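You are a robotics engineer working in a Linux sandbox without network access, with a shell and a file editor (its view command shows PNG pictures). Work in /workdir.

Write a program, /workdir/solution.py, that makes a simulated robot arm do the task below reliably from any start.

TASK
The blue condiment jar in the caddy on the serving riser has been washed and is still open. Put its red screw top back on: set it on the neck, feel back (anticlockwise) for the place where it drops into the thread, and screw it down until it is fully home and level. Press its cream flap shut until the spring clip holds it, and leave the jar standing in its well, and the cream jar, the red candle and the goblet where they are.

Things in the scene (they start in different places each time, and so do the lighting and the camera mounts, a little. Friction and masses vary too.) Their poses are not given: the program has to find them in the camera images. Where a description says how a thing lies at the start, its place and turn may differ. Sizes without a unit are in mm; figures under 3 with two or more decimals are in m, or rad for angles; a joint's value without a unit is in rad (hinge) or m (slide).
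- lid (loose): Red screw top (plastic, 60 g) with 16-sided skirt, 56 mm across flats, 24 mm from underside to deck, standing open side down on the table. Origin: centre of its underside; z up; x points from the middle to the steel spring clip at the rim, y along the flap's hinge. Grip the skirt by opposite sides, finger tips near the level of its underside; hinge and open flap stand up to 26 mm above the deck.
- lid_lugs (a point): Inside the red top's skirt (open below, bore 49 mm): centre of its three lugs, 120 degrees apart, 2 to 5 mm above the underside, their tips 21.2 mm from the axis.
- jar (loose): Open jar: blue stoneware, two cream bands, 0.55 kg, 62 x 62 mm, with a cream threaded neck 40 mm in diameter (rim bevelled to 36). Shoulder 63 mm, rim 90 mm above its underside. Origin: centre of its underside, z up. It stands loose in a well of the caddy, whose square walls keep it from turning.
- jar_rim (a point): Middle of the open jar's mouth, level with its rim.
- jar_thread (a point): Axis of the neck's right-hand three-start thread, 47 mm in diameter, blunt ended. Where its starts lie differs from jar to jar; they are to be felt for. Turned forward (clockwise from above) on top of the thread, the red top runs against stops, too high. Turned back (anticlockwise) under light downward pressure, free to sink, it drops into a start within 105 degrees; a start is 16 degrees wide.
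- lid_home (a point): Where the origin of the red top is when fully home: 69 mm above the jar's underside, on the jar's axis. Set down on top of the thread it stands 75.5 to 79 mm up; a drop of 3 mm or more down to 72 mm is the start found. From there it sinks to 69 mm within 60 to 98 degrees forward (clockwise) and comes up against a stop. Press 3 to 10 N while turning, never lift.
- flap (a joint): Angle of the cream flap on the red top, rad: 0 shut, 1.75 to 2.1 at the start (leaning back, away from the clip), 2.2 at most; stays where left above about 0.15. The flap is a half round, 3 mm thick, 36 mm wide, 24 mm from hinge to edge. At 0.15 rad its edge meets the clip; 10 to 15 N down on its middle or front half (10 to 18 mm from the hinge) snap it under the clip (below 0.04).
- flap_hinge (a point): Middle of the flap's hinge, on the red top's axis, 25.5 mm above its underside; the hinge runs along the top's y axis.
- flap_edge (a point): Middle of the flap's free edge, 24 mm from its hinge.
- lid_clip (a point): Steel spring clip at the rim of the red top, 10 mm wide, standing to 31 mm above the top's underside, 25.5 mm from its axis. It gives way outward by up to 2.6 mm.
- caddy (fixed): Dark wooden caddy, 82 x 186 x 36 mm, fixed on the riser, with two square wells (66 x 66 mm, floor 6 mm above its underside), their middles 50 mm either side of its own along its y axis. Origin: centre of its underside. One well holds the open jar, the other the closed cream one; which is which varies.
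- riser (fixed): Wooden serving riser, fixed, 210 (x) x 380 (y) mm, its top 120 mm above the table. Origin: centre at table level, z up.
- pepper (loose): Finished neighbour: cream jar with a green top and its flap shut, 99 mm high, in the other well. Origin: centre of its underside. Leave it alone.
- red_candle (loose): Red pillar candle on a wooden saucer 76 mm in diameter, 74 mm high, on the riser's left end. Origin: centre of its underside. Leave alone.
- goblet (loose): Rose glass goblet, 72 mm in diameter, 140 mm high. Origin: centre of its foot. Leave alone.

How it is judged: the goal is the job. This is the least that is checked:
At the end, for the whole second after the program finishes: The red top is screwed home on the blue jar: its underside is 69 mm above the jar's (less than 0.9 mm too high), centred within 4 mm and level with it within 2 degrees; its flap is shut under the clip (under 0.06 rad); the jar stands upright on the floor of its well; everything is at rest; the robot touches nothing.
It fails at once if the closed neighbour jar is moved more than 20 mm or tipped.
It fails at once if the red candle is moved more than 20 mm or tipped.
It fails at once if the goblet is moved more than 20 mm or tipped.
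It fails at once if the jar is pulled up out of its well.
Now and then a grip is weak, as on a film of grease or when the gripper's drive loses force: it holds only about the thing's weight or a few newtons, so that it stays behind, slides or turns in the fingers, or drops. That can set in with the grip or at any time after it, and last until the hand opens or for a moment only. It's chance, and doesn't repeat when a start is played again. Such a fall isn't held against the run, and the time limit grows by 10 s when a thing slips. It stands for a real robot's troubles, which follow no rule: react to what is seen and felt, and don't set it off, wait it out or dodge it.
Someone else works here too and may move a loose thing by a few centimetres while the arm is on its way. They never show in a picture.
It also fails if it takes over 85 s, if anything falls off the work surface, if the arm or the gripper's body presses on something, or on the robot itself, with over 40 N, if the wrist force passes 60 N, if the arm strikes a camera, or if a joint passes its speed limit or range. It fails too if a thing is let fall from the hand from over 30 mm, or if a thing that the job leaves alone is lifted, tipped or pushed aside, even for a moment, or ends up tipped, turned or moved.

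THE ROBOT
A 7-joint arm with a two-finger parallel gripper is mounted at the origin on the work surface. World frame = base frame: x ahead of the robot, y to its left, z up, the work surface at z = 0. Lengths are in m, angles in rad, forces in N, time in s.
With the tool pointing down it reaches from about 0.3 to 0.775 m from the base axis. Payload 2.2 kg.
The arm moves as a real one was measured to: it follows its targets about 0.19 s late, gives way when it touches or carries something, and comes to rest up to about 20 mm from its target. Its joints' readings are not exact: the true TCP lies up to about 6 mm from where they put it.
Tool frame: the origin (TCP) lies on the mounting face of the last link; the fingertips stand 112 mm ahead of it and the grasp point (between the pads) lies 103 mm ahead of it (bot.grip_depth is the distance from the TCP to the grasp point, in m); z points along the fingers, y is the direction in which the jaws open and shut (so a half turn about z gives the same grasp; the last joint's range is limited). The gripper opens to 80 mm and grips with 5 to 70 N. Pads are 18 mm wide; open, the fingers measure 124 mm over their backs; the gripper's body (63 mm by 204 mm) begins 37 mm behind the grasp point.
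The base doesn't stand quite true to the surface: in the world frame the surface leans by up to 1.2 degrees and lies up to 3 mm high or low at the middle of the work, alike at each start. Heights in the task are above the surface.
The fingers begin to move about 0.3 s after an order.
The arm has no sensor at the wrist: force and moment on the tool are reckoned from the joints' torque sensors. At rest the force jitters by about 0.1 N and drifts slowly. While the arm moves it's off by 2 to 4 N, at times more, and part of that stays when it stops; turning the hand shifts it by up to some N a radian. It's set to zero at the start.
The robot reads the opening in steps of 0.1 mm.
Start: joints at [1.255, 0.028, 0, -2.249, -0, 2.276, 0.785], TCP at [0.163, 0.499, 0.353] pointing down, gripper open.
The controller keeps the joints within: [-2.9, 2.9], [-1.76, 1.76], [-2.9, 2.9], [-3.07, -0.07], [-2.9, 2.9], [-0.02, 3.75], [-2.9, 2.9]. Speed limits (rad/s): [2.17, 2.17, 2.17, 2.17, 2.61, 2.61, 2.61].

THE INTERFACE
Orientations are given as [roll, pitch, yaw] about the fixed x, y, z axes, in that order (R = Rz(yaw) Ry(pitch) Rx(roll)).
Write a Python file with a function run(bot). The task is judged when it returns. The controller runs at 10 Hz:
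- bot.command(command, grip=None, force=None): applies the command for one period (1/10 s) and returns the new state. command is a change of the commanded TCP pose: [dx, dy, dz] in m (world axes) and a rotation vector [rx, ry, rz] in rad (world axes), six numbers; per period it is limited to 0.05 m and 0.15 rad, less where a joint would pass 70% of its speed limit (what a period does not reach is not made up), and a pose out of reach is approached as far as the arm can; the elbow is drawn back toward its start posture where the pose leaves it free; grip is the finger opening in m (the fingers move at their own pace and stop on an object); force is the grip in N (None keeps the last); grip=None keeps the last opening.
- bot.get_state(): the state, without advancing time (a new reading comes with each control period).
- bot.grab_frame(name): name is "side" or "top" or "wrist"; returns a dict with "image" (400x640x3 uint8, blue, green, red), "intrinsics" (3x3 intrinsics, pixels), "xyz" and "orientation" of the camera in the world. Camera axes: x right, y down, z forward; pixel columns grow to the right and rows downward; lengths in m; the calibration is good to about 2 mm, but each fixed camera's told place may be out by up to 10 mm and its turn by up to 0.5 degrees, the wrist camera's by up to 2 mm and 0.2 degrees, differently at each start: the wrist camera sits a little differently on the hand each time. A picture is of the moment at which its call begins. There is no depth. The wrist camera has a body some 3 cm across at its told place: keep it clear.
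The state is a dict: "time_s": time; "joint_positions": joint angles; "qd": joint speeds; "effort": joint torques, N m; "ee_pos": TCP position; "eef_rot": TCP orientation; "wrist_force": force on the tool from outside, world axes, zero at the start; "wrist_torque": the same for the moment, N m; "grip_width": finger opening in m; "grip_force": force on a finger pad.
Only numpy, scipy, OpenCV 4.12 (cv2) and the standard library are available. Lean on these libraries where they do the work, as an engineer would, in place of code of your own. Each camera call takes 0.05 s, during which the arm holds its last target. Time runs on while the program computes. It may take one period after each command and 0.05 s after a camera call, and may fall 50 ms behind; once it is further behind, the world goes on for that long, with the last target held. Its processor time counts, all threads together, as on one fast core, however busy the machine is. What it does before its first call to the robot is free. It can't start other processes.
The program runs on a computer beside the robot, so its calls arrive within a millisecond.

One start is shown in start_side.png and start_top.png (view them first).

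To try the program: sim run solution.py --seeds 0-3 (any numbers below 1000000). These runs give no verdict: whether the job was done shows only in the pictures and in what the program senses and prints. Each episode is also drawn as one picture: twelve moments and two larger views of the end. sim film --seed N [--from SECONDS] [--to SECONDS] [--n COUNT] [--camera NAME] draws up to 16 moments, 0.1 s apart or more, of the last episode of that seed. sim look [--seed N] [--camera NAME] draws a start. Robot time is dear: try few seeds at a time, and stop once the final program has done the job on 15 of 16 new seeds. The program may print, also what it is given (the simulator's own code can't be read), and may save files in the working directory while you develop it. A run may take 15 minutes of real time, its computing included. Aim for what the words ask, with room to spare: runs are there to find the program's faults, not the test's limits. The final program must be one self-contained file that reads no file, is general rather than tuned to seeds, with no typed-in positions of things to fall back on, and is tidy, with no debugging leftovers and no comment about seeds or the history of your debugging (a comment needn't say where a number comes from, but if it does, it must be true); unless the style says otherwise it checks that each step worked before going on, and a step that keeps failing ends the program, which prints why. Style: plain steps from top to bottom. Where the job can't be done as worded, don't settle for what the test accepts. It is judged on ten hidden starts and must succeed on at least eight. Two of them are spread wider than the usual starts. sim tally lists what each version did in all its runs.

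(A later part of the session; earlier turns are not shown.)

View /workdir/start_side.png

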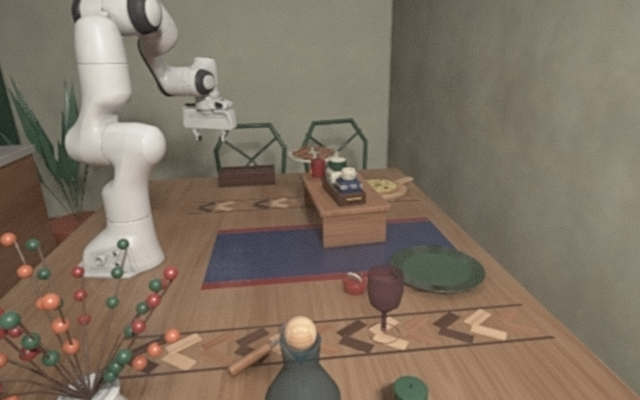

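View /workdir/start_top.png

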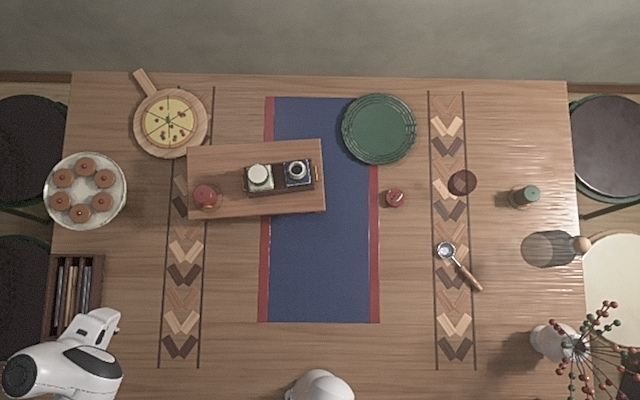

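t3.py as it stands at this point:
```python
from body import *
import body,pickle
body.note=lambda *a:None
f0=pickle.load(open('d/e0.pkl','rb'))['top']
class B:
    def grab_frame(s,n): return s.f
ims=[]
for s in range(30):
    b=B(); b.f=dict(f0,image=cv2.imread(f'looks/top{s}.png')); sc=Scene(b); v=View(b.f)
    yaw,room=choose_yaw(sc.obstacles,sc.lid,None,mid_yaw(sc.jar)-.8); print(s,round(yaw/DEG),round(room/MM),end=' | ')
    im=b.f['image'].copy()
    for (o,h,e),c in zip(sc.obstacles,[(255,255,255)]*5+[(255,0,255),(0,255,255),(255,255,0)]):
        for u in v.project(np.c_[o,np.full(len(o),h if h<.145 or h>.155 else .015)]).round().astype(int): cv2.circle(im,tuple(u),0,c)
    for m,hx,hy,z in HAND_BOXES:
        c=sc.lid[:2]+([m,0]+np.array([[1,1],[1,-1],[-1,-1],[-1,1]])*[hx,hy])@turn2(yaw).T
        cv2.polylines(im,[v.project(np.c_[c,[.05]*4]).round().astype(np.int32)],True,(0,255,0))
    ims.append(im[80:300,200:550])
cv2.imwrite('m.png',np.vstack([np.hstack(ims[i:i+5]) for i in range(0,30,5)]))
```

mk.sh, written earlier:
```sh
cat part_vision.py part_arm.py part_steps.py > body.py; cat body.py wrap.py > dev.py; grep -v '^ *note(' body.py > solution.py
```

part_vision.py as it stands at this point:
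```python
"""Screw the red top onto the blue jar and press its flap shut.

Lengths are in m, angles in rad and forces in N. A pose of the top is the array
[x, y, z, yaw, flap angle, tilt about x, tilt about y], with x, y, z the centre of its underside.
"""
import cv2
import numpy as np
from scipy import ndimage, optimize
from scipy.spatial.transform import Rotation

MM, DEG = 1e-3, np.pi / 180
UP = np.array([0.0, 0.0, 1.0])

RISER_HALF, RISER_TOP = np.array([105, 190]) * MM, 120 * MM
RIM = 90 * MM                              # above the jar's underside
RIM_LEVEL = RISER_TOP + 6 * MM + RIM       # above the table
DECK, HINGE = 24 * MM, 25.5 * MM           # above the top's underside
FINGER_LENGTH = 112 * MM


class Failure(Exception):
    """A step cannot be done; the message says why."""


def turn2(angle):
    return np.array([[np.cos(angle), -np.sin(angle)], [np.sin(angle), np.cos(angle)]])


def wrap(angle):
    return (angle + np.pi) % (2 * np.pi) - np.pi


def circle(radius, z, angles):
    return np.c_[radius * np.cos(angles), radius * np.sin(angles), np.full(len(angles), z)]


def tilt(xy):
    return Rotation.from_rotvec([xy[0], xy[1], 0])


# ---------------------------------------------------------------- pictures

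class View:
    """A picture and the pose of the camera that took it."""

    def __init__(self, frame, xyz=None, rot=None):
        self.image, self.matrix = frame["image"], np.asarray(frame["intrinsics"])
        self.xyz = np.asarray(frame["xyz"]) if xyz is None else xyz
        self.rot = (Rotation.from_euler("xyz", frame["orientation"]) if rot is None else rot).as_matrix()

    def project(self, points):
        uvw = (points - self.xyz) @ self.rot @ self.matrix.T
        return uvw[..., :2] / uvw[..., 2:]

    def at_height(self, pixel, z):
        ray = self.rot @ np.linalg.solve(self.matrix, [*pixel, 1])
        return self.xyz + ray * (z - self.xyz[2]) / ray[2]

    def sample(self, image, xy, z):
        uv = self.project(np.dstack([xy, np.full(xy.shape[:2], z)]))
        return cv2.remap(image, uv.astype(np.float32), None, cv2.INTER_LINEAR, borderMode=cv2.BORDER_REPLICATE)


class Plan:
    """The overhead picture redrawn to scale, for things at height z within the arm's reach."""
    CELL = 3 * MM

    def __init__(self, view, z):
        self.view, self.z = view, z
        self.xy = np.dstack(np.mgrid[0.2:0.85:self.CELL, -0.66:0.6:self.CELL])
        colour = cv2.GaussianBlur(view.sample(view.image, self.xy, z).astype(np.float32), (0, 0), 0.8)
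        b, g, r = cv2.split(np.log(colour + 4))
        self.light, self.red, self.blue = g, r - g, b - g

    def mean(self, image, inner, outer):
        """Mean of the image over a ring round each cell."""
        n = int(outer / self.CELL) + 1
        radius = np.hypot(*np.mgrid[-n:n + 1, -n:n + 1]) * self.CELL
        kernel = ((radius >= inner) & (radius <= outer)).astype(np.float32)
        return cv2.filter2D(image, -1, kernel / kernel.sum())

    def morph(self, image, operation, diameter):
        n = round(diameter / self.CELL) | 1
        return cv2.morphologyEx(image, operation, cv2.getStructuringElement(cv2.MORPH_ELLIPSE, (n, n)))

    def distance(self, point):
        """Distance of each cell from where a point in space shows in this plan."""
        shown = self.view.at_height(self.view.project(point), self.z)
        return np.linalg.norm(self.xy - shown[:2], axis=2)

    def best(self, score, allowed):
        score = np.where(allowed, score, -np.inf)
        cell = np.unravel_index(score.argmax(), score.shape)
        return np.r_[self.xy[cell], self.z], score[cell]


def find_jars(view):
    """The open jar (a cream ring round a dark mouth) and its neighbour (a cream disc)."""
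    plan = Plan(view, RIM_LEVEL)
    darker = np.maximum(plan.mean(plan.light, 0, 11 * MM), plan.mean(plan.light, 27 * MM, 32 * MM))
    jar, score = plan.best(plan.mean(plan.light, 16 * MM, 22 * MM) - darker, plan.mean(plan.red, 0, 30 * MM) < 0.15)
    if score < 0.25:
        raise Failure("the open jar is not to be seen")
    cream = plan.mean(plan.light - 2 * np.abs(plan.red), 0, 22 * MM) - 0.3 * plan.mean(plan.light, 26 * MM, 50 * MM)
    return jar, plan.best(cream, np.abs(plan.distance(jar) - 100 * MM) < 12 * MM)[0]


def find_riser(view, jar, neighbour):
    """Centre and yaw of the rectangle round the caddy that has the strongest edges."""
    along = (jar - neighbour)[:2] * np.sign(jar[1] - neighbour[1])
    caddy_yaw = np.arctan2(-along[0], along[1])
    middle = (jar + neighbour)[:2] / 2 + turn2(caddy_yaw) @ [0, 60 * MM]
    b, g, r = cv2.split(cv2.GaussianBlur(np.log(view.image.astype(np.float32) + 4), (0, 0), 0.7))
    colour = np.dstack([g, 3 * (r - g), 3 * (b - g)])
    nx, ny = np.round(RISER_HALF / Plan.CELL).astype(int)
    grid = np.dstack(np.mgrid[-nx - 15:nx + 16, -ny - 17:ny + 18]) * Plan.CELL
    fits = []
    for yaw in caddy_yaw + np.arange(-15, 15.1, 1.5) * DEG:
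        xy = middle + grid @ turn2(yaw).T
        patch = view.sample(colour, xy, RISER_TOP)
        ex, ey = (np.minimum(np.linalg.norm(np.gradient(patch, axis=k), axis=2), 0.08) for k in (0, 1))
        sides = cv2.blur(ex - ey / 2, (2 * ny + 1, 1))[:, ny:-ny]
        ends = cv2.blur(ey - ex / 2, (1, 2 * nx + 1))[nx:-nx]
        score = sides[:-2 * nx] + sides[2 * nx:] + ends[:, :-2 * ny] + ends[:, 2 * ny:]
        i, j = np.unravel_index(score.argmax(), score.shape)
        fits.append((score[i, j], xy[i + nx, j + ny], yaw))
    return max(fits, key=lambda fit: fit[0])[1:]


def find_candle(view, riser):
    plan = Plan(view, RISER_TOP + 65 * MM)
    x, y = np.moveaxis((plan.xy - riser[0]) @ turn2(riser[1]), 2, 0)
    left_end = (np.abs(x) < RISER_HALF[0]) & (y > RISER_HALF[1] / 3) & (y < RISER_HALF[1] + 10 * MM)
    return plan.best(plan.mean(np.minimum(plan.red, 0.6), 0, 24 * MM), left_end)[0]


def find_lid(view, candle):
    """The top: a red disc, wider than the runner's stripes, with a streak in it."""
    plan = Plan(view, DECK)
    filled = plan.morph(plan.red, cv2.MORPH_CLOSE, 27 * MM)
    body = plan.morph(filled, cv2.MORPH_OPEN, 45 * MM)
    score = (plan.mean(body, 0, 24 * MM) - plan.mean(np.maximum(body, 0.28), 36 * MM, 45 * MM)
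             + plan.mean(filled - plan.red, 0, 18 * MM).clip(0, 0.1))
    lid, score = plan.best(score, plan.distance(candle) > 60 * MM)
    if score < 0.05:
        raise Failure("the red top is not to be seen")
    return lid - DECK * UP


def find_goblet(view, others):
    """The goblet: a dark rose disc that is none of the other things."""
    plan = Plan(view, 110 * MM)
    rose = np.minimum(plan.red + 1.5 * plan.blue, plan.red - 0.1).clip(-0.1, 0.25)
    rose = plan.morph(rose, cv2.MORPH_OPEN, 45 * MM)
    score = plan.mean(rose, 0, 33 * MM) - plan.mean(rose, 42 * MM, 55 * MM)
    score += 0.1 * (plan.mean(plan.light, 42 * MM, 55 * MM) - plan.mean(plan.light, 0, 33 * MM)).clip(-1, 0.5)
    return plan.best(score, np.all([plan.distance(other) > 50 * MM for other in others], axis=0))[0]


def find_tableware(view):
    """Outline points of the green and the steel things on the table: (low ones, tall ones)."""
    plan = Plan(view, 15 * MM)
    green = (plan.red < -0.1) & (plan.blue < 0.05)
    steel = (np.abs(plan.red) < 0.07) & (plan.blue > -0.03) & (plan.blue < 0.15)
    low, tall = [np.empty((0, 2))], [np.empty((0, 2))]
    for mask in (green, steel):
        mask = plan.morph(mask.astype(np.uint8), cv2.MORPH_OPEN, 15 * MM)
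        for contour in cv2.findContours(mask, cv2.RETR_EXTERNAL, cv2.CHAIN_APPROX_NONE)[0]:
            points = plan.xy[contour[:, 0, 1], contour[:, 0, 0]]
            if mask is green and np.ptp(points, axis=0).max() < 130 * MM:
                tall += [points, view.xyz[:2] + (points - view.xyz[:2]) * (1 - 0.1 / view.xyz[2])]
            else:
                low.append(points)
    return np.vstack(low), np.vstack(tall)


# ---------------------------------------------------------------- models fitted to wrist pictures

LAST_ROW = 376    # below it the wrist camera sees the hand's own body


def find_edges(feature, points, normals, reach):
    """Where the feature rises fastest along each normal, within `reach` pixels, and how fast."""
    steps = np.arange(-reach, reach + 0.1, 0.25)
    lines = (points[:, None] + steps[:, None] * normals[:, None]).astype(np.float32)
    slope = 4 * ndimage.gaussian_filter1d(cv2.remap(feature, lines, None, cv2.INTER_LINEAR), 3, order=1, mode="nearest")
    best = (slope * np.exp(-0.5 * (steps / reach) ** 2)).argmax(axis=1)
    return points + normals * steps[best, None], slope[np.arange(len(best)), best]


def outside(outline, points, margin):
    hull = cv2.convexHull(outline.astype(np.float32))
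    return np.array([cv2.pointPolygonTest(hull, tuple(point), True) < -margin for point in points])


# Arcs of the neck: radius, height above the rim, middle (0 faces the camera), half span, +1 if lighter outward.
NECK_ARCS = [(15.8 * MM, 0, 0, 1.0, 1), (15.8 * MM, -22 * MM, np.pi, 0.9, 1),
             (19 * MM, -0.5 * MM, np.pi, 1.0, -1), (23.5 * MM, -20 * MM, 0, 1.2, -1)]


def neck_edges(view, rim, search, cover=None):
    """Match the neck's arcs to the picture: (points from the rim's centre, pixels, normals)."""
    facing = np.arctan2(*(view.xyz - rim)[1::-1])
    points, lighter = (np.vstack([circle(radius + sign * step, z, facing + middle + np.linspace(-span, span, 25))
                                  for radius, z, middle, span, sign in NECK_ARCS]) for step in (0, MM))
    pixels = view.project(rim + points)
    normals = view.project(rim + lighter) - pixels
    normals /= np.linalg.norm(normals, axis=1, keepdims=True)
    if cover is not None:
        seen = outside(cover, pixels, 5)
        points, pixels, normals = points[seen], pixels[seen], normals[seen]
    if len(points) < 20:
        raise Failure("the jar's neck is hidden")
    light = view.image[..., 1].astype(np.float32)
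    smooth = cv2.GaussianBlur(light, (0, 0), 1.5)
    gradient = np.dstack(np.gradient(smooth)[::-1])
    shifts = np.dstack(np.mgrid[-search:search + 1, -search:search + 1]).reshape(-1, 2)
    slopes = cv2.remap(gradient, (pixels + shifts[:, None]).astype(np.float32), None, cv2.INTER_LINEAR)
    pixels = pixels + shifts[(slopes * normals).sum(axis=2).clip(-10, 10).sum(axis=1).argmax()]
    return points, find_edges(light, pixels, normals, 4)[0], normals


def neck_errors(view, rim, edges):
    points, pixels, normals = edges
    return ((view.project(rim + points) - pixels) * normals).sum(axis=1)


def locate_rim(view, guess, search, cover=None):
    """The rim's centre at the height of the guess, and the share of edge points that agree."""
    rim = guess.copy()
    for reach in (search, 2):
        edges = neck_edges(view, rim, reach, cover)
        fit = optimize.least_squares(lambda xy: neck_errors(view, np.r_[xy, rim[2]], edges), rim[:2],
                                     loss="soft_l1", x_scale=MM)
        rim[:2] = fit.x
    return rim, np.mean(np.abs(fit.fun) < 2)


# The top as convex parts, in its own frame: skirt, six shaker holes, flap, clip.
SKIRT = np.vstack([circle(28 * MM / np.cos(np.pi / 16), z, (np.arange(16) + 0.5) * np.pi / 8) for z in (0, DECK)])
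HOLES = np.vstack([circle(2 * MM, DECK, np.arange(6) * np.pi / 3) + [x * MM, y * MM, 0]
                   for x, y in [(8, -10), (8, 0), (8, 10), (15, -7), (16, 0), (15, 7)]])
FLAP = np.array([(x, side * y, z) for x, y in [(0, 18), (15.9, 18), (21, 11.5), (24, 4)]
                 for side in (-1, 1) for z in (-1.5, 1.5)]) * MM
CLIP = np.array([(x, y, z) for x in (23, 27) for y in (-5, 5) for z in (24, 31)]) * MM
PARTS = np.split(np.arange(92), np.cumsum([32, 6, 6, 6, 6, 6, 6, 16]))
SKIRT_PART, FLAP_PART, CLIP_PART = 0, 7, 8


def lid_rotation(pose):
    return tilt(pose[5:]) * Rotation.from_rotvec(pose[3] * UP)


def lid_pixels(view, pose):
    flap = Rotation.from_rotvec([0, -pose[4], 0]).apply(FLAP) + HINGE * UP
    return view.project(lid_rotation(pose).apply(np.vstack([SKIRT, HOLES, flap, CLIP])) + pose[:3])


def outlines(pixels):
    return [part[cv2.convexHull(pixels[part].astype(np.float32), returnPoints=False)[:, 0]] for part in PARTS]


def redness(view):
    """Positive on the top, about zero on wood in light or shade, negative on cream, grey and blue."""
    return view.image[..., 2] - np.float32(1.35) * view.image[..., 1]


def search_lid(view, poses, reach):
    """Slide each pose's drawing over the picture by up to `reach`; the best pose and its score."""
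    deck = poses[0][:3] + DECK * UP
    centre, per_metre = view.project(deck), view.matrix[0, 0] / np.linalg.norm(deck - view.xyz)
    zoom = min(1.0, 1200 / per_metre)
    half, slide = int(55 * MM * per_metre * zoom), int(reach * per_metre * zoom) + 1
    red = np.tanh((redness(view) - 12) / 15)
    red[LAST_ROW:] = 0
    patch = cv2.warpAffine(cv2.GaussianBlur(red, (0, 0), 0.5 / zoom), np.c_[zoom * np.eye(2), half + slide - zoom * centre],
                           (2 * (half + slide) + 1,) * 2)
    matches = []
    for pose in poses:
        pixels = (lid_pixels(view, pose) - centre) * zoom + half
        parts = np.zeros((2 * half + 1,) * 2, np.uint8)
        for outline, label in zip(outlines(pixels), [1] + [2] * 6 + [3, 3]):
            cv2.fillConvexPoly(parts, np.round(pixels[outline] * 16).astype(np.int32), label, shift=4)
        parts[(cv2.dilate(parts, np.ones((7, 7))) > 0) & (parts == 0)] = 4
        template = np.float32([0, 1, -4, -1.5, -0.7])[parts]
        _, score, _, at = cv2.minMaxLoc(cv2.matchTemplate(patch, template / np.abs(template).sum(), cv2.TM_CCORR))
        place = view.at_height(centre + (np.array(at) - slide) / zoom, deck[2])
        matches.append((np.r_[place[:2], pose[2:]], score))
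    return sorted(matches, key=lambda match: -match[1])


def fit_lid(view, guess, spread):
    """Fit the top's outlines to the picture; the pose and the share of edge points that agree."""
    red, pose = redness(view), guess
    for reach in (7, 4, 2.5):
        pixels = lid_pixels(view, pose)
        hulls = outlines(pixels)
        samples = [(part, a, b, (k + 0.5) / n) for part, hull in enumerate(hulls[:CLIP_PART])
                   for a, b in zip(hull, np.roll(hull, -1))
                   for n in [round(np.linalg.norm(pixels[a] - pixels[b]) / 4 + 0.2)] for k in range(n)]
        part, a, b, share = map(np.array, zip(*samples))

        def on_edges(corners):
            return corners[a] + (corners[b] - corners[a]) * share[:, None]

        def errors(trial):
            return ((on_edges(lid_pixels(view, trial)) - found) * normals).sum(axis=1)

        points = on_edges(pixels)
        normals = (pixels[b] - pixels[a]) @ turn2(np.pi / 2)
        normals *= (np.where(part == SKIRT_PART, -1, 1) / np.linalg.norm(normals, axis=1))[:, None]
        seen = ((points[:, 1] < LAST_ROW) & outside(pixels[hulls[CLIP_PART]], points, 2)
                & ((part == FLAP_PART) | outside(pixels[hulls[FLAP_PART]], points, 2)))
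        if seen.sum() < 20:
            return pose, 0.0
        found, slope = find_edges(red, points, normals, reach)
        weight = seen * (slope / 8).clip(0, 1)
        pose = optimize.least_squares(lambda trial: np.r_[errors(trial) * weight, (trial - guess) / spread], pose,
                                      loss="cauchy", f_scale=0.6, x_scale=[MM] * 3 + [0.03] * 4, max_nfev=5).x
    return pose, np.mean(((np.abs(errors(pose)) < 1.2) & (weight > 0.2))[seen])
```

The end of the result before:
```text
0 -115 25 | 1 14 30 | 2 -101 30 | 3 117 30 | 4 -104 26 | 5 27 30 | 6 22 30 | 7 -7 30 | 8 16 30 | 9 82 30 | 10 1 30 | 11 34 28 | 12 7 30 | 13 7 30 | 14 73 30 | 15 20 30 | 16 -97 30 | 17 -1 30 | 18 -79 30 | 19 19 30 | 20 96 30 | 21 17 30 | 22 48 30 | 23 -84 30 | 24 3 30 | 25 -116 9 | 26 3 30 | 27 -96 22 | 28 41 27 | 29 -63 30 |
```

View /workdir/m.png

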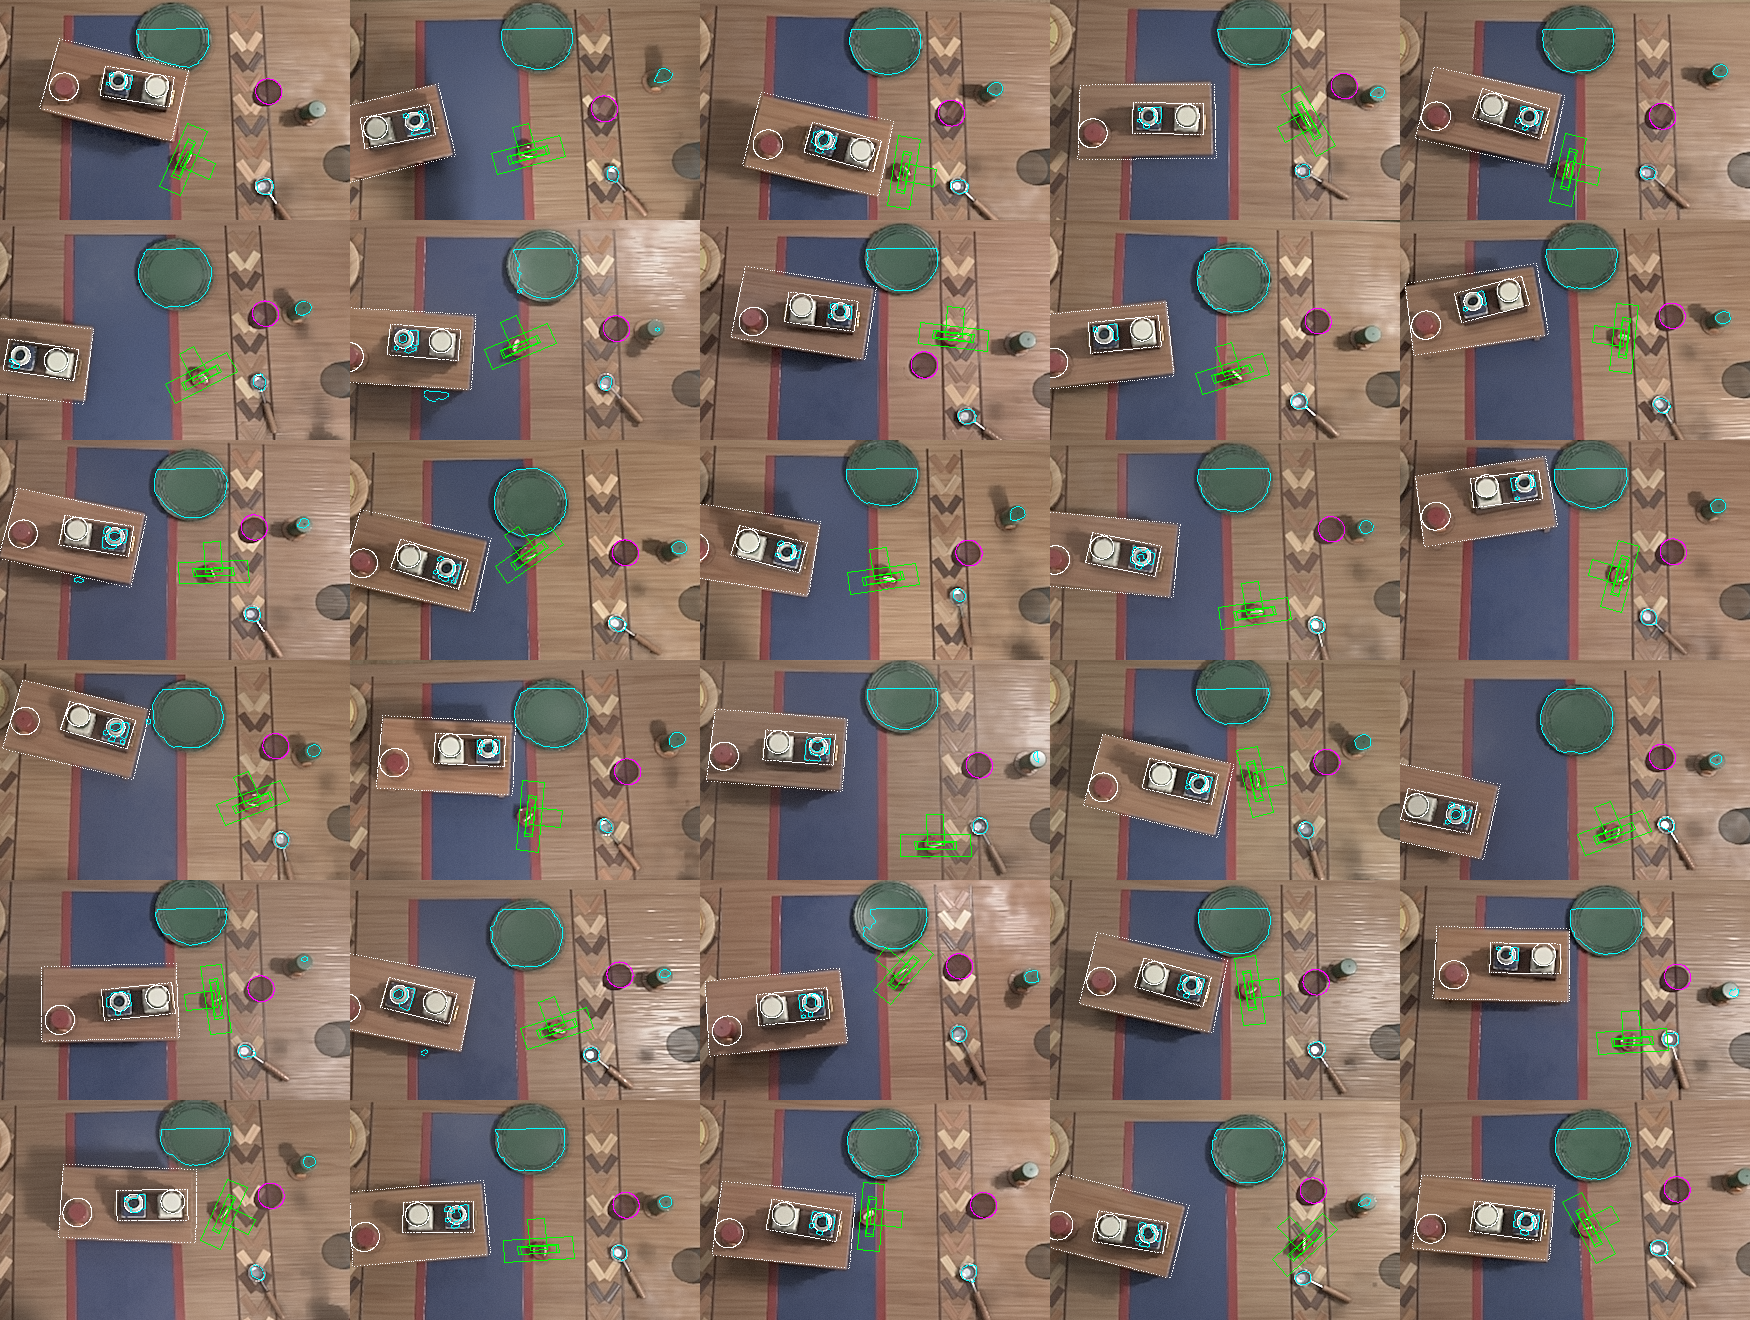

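```bash
cd /workdir; python3 - <<'E'
s=open('part_vision.py').read()
s=s.replace("green = (plan.red < -0.1) & (plan.blue < 0.05)","green = (plan.red < -0.03) & (plan.blue < -0.01)")
s=s.replace("""        mask = plan.morph(mask.astype(np.uint8), cv2.MORPH_OPEN, 15 * MM)
        for contour in cv2.findContours(mask,""","""        blobs = plan.morph(mask.astype(np.uint8), cv2.MORPH_OPEN, 21 * MM)
        for contour in cv2.findContours(blobs,""")
s=s.replace("""        raise Failure("the red top is not to be seen")
    return lid - DECK * UP
""","""        raise Failure("the red top is not to be seen")
    poses = [np.r_[lid - DECK * UP, yaw, 1.9, 0, 0] for yaw in np.arange(0, 360, 20) * DEG]
    return search_lid(view, poses, 12 * MM)[0][0][:3]
""")
open('part_vision.py','w').write(s)
E
sh mk.sh; python3 t3.py; sim run dev.py --seeds 27,25,1
```

View /workdir/m.png

```text
0 -116 30 | 1 14 30 | 2 -100 30 | 3 127 30 | 4 -104 18 | 5 26 30 | 6 31 30 | 7 -6 30 | 8 17 30 | 9 85 30 | 10 1 30 | 11 29 25 | 12 8 30 | 13 6 30 | 14 73 30 | 15 22 30 | 16 -99 30 | 17 -1 30 | 18 -75 30 | 19 19 30 | 20 92 23 | 21 18 30 | 22 51 30 | 23 -85 30 | 24 3 30 | 25 -120 7 | 26 2 30 | 27 -96 19 | 28 142 30 | 29 -63 30 | seed 27: stopped at 85.00 s: out of time (85.0 s, 0.88 s of it while the program computed)
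  peaks (forces smoothed over 0.04 s; joint_speed as a share of its limit): {'wrist_N': 2.42, 'joint_speed': 0.45}; upsets: ['lid was moved 32 mm at 11.0 s']
  printed:
      3.4 rim [504.46  11.89 216.  ] 0.98
      4.3 rim [503.57  14.24 216.  ] 0.98
      6.7 rim [504.63  11.46 216.  ] 0.99
      9.2 rim [501.81  10.42 216.  ] 0.99
     10.0 rim [502.34   7.23 216.  ] 0.91
     10.0 calib [502.17  15.12 218.09] [ 0.59 -1.96  0.36  0.05] [-1.48 -1.85] 0.95
     10.0 yaw -93.56 room 28.82
     11.7 see [ 525.76 -113.41    5.9 ] [212.85 117.42] 0.6 0.83 2
     11.7 yaw -93.68 room 15.34
     14.5 see [ 526.79 -111.79    2.61] [213.98 117.59] 0.75 0.99 0
     17.9 grasp [ 526.68 -111.72    1.8 ] 214.16 0.99 30.23
     20.7 see [ 526.93 -112.61    2.66] [213.59 117.42] 0.77 0.97 0
     23.9 grasp [ 526.77 -111.66    1.87] 214.21 0.97 28.23
     26.6 see [ 526.87 -112.47    2.61] [213.86 117.39] 0.77 0.97 0
     29.8 grasp [ 526.68 -111.52    1.75] 214.24 0.99 24.85
     32.8 see [ 525.96 -112.01    5.17] [212.98 117.19] 0.62 0.82 0
     32.8 yaw -94.53 room 13.43
     35.5 see [ 526.82 -111.7     2.46] [214.25 117.67] 0.74 0.99 0
     38.8 grasp [ 526.8  -111.67    1.72] 214.21 0.98 23.86
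     41.6 see [ 526.9  -112.74    2.75] [213.61 117.68] 0.76 0.98 0
     44.8 grasp [ 526.66 -111.58    1.71] 214.21 0.99 25.71
     47.5 see [ 526.85 -112.53    2.56] [213.9  117.48] 0.76 0.99 0
     50.8 grasp [ 526.7  -111.54    1.7 ] 214.18 0.95 25.32
     53.5 see [ 525.9  -112.47    6.35] [213.11 117.7 ] 0.63 0.81 0
     53.5 yaw -94.58 room 13.8
     56.2 see [ 526.8  -111.72    2.49] [214.   117.66] 0.75 1.0 0
     59.5 grasp [ 526.72 -111.71    1.8 ] 214.14 0.98 27.56
     62.2 see [ 526.89 -112.76    2.86] [213.66 117.75] 0.76 0.98 0
     65.5 grasp [ 526.81 -111.68    1.81] 214.25 1.0 24.93
     68.2 see [ 526.83 -112.45    2.48] [213.94 117.53] 0.76 0.98 0
     71.4 grasp [ 526.69 -111.58    1.72] 214.35 0.99 24.41
     74.0 see [ 525.99 -112.36    6.2 ] [213.43 117.32] 0.63 0.83 0
     74.0 yaw -94.57 room 13.71
     76.6 see [ 526.82 -111.75    2.54] [214.07 117.57] 0.74 0.99 0
     80.0 grasp [ 526.77 -111.73    1.81] 214.22 0.98 25.47
     82.7 see [ 526.93 -112.73    2.7 ] [213.79 117.61] 0.76 0.97 0
    weak []
    log d/r_91843.pkl
seed 25: ran (74.87 s, 0.32 s of it while the program computed)
  peaks (forces smoothed over 0.04 s; joint_speed as a share of its limit): {'wrist_N': 12.51, 'joint_speed': 0.52}
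  printed:
      3.5 rim [555.55 -40.64 216.  ] 0.99
      4.4 rim [554.66 -38.01 216.  ] 0.94
      7.0 rim [554.01 -36.86 216.  ] 0.95
      9.5 rim [555.11 -36.65 216.  ] 0.97
     10.3 rim [555.98 -39.92 216.  ] 0.93
     10.3 calib [553.74 -34.31 218.38] [ 0.21 -1.82  0.47  0.3 ] [-0.71  0.81] 0.94
     10.3 yaw 123.93 room 15.31
     14.7 see [ 553.44 -313.34   -3.18] [ 53.22 109.24] 0.56 0.76 0
     14.7 yaw 120.97 room 13.73
     17.5 see [ 553.54 -312.95    0.52] [ 53.44 107.52] 0.67 0.93 0
     20.8 grasp [ 553.84 -313.95    0.9 ] 52.3 0.85 0.71
     21.6 loose [-0.18  0.61  2.1 ] [ 0.37 -1.23 -1.34 -1.15] 0.86
     21.6 held [1.38 0.45 6.67] -67.92 -0.75 0.79 55.5
     24.2 loose [ 0.05 -0.72  0.29] [-0.53  0.04 -2.02 -0.84] 0.86
     24.2 held [0.7  0.16 7.77] -69.08 -0.77 0.8 55.5
     27.9 loose [0.16 0.2  0.51] [ 1.02 -3.52  0.22 -0.6 ] 0.87
     27.9 held [0.79 0.04 7.19] -68.15 -0.76 0.85 55.5
     27.9 rim2 [0.32 0.21 0.  ] 0.96
     30.9 lower
     32.9 touch 73.46 1.23
     33.2 loose [ 0.01 -0.36 -0.26] [ 0.24 -0.31 -0.46 -0.34] 0.91
     33.2 held [0.55 0.26 7.29] -67.74 -1.08 0.91 55.5
     33.2 back 73.35
     33.5 loose [ 0.08 -0.05 -0.16] [-0.12 -0.18 -0.   -0.41] 0.89
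     33.5 held [0.56 0.26 7.27] -67.82 -1.07 0.87 55.5
     33.5 dropped sunk 73.35 41.24
     37.9 loose [-0.26 -0.84  0.97] [ 2.04  0.04 -0.05  0.85] 0.9
     37.9 held [1.21 0.75 6.33] -65.87 -1.07 0.89 55.5
     37.9 forward stop 71.67 -58.36
    The top came up against a stop too high; feeling back again.
     37.9 back 71.67
     42.5 loose [-0.55  0.73 -0.05] [-4.01  0.33 -0.05  1.24] 0.87
     42.5 held [1.73 0.21 6.79] -71.02 -1.08 0.84 55.5
     42.5 dropped stop 73.68 69.24
     44.7 loose [-0.08 -0.22  0.16] [ 1.84 -0.11 -0.29  0.36] 0.92
     44.7 held [1.65 0.34 6.7 ] -68.86 -1.08 0.9 55.5
     44.7 forward stop 72.74 16.01
    The top came up against a stop too high; feeling back again.
     44.7 back 72.74
     49.3 loose [ 1.66 -0.86  2.94] [-27.6    0.09   2.44  -1.23] 0.5
     49.3 held [-0.12 -0.22  4.42] -101.18 -1.08 0.41 55.62
     49.3 dropped free 72.19 151.3
    Gripping the top afresh.
     53.8 see [553.98 -33.71 200.9 ] [ 57.99 106.56] 0.71 0.92 4
     55.6 grasp [553.57 -34.69 199.48] 58.85 0.82 1.35
     56.3 loose [ 0.96 -0.98  0.97] [-0.23 -0.16 -2.13  0.47] 0.85
     56.3 held [-0.75  0.34  8.7 ] 23.01 -0.13 0.78 55.5
     56.8 back 71.49
     61.4 loose [ 1.04 -0.13  0.62] [-3.37 -0.16  0.23 -2.02] 0.84
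     61.4 held [-1.76  0.34  9.01] 19.64 -0.15 0.87 55.5
     61.4 dropped free 71.58 170.72
    Gripping the top afresh.
     66.0 see [554.04 -33.43 201.41] [189.41 107.31] 0.65 0.79 0
     67.7 grasp [554.51 -33.84 200.08] 191.54 0.74 1.18
     68.5 loose [ 0.1  -0.85  1.14] [-0.51 -2.57 -1.7   2.69] 0.8
     68.5 held [-0.63  0.43  8.27] 159.15 -3.24 0.8 55.5
     68.9 back 72.32
     73.5 loose [ 1.02  0.08 -0.74] [-1.83  0.05  1.22  0.71] 0.85
     73.5 held [-1.6   0.28  8.4 ] 156.97 -3.24 0.91 55.5
     73.5 dropped free 72.85 167.25
    Stopped: the red top does not screw home
    weak []
    log d/r_29778.pkl
seed 1: ran (53.13 s, 0.38 s of it while the program computed)
  peaks (forces smoothed over 0.04 s; joint_speed as a share of its limit): {'wrist_N': 21.0, 'joint_speed': 0.49}
  printed:
      3.4 rim [537.54 142.85 216.  ] 0.99
      4.2 rim [535.06 145.32 216.  ] 0.99
      6.8 rim [533.4 146.  216. ] 0.95
      9.3 rim [534.07 147.78 216.  ] 0.92
     10.1 rim [536.06 144.86 216.  ] 0.95
     10.1 calib [531.91 149.93 219.62] [ 0.54 -1.41  0.74  0.75] [-0.49  0.97] 0.97
     10.1 yaw 16.16 room 30.0
     12.4 see [ 456.25 -164.14    2.9 ] [349.89 107.07] 0.55 0.72 0
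     12.4 yaw 12.7 room 30.0
     14.1 see [ 456.5  -164.23    3.15] [351.34 106.17] 0.67 0.92 0
     17.4 grasp [ 456.06 -164.81    2.23] 350.73 0.89 1.88
     18.2 loose [ 0.39 -0.07  0.78] [ 0.62 -0.22 -0.46  0.16] 0.88
     18.2 held [-1.28 -0.28  7.71] -21.04 0.51 0.85 55.5
     19.1 loose [ 0.08 -0.26  0.04] [-0.39 -0.17 -0.88 -1.06] 0.87
     19.1 held [-1.35 -0.35  7.35] -21.7 0.51 0.85 55.75
     22.7 loose [ 0.35 -0.46 -0.89] [-0.58 -0.12 -1.   -1.24] 0.83
     22.7 held [-1.63 -0.09  8.35] -22.34 0.51 0.87 55.75
     22.7 rim2 [0.39 0.27 0.  ] 1.0
     25.7 lower
     27.9 touch 74.31 -1.12
     28.2 loose [-0.24 -2.37  1.36] [ 1.55  0.05 -2.34 -2.59] 0.67
     28.2 held [-3.8   0.87  6.99] -20.79 -0.25 0.67 55.75
    Gripping the top afresh.
     30.1 see [532.14 148.9  207.86] [ 37.96 106.71] 0.74 0.94 4
     31.9 grasp [532.43 148.77 207.66] 37.37 0.9 1.37
     32.7 loose [-0.74  0.44  0.74] [ 0.16 -0.11 -0.47  1.69] 0.9
     32.7 held [0.06 0.03 7.61] -24.21 -0.21 0.9 55.62
     33.1 back 78.22
     34.4 loose [-0.29  0.02  0.55] [ 1.15 -0.24 -0.92  1.06] 0.89
     34.4 held [ 0.3  -0.05  7.07] -22.9 -0.22 0.9 55.62
     34.4 dropped sunk 72.88 86.93
     39.0 loose [-0.4  -0.18  0.62] [-0.56 -0.04  0.79  1.08] 0.9
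     39.0 held [0.1  0.46 7.  ] -23.04 -0.23 0.85 55.62
     39.0 forward stop 70.42 -18.32
     41.6 see [533.06 148.78 202.12] [-40.25 105.08] 0.7 0.95 0
     41.6 flap 105.08 h 72.5
     47.2 press
     49.6 pressed [-0.02 -0.66 25.52]
     51.8 see [531.99 149.65 200.57] [-40.67  -0.82] 0.81 0.9 0
     51.8 flap -0.82 h 70.95
    Done: the top is screwed home and its flap is shut.
    weak [(18.4, 28), (18.4, 28), (18.6, 28), (18.6, 28), (18.8, 28), (18.9, 28), (18.9, 28), (19.1, 28), (19.1, 28), (19.3, 28), (19.4, 28), (19.5, 28), (19.6, 28), (19.7, 28), (19.8, 28), (19.9, 28), (20.0, 28), (20.1, 28), (20.2, 28), (20.3, 28), (20.4, 28), (20.5, 28), (20.6, 28), (20.7, 28), (20.8, 28), (20.9, 28), (21.0, 28), (21.1, 28), (21.2, 28), (21.3, 28), (21.4, 28), (21.5, 28), (21.6, 28), (21.7, 28), (21.8, 28), (21.9, 28), (22.0, 28), (22.1, 28), (22.2, 28), (22.3, 28)]
    log d/r_44655.pkl
seed 1 drawn, picture: /workdir/pics/film_6_1.png
seed 25 drawn, picture: /workdir/pics/film_6_25.png
seed 27 drawn, picture: /workdir/pics/film_6_27.png
3 run
```

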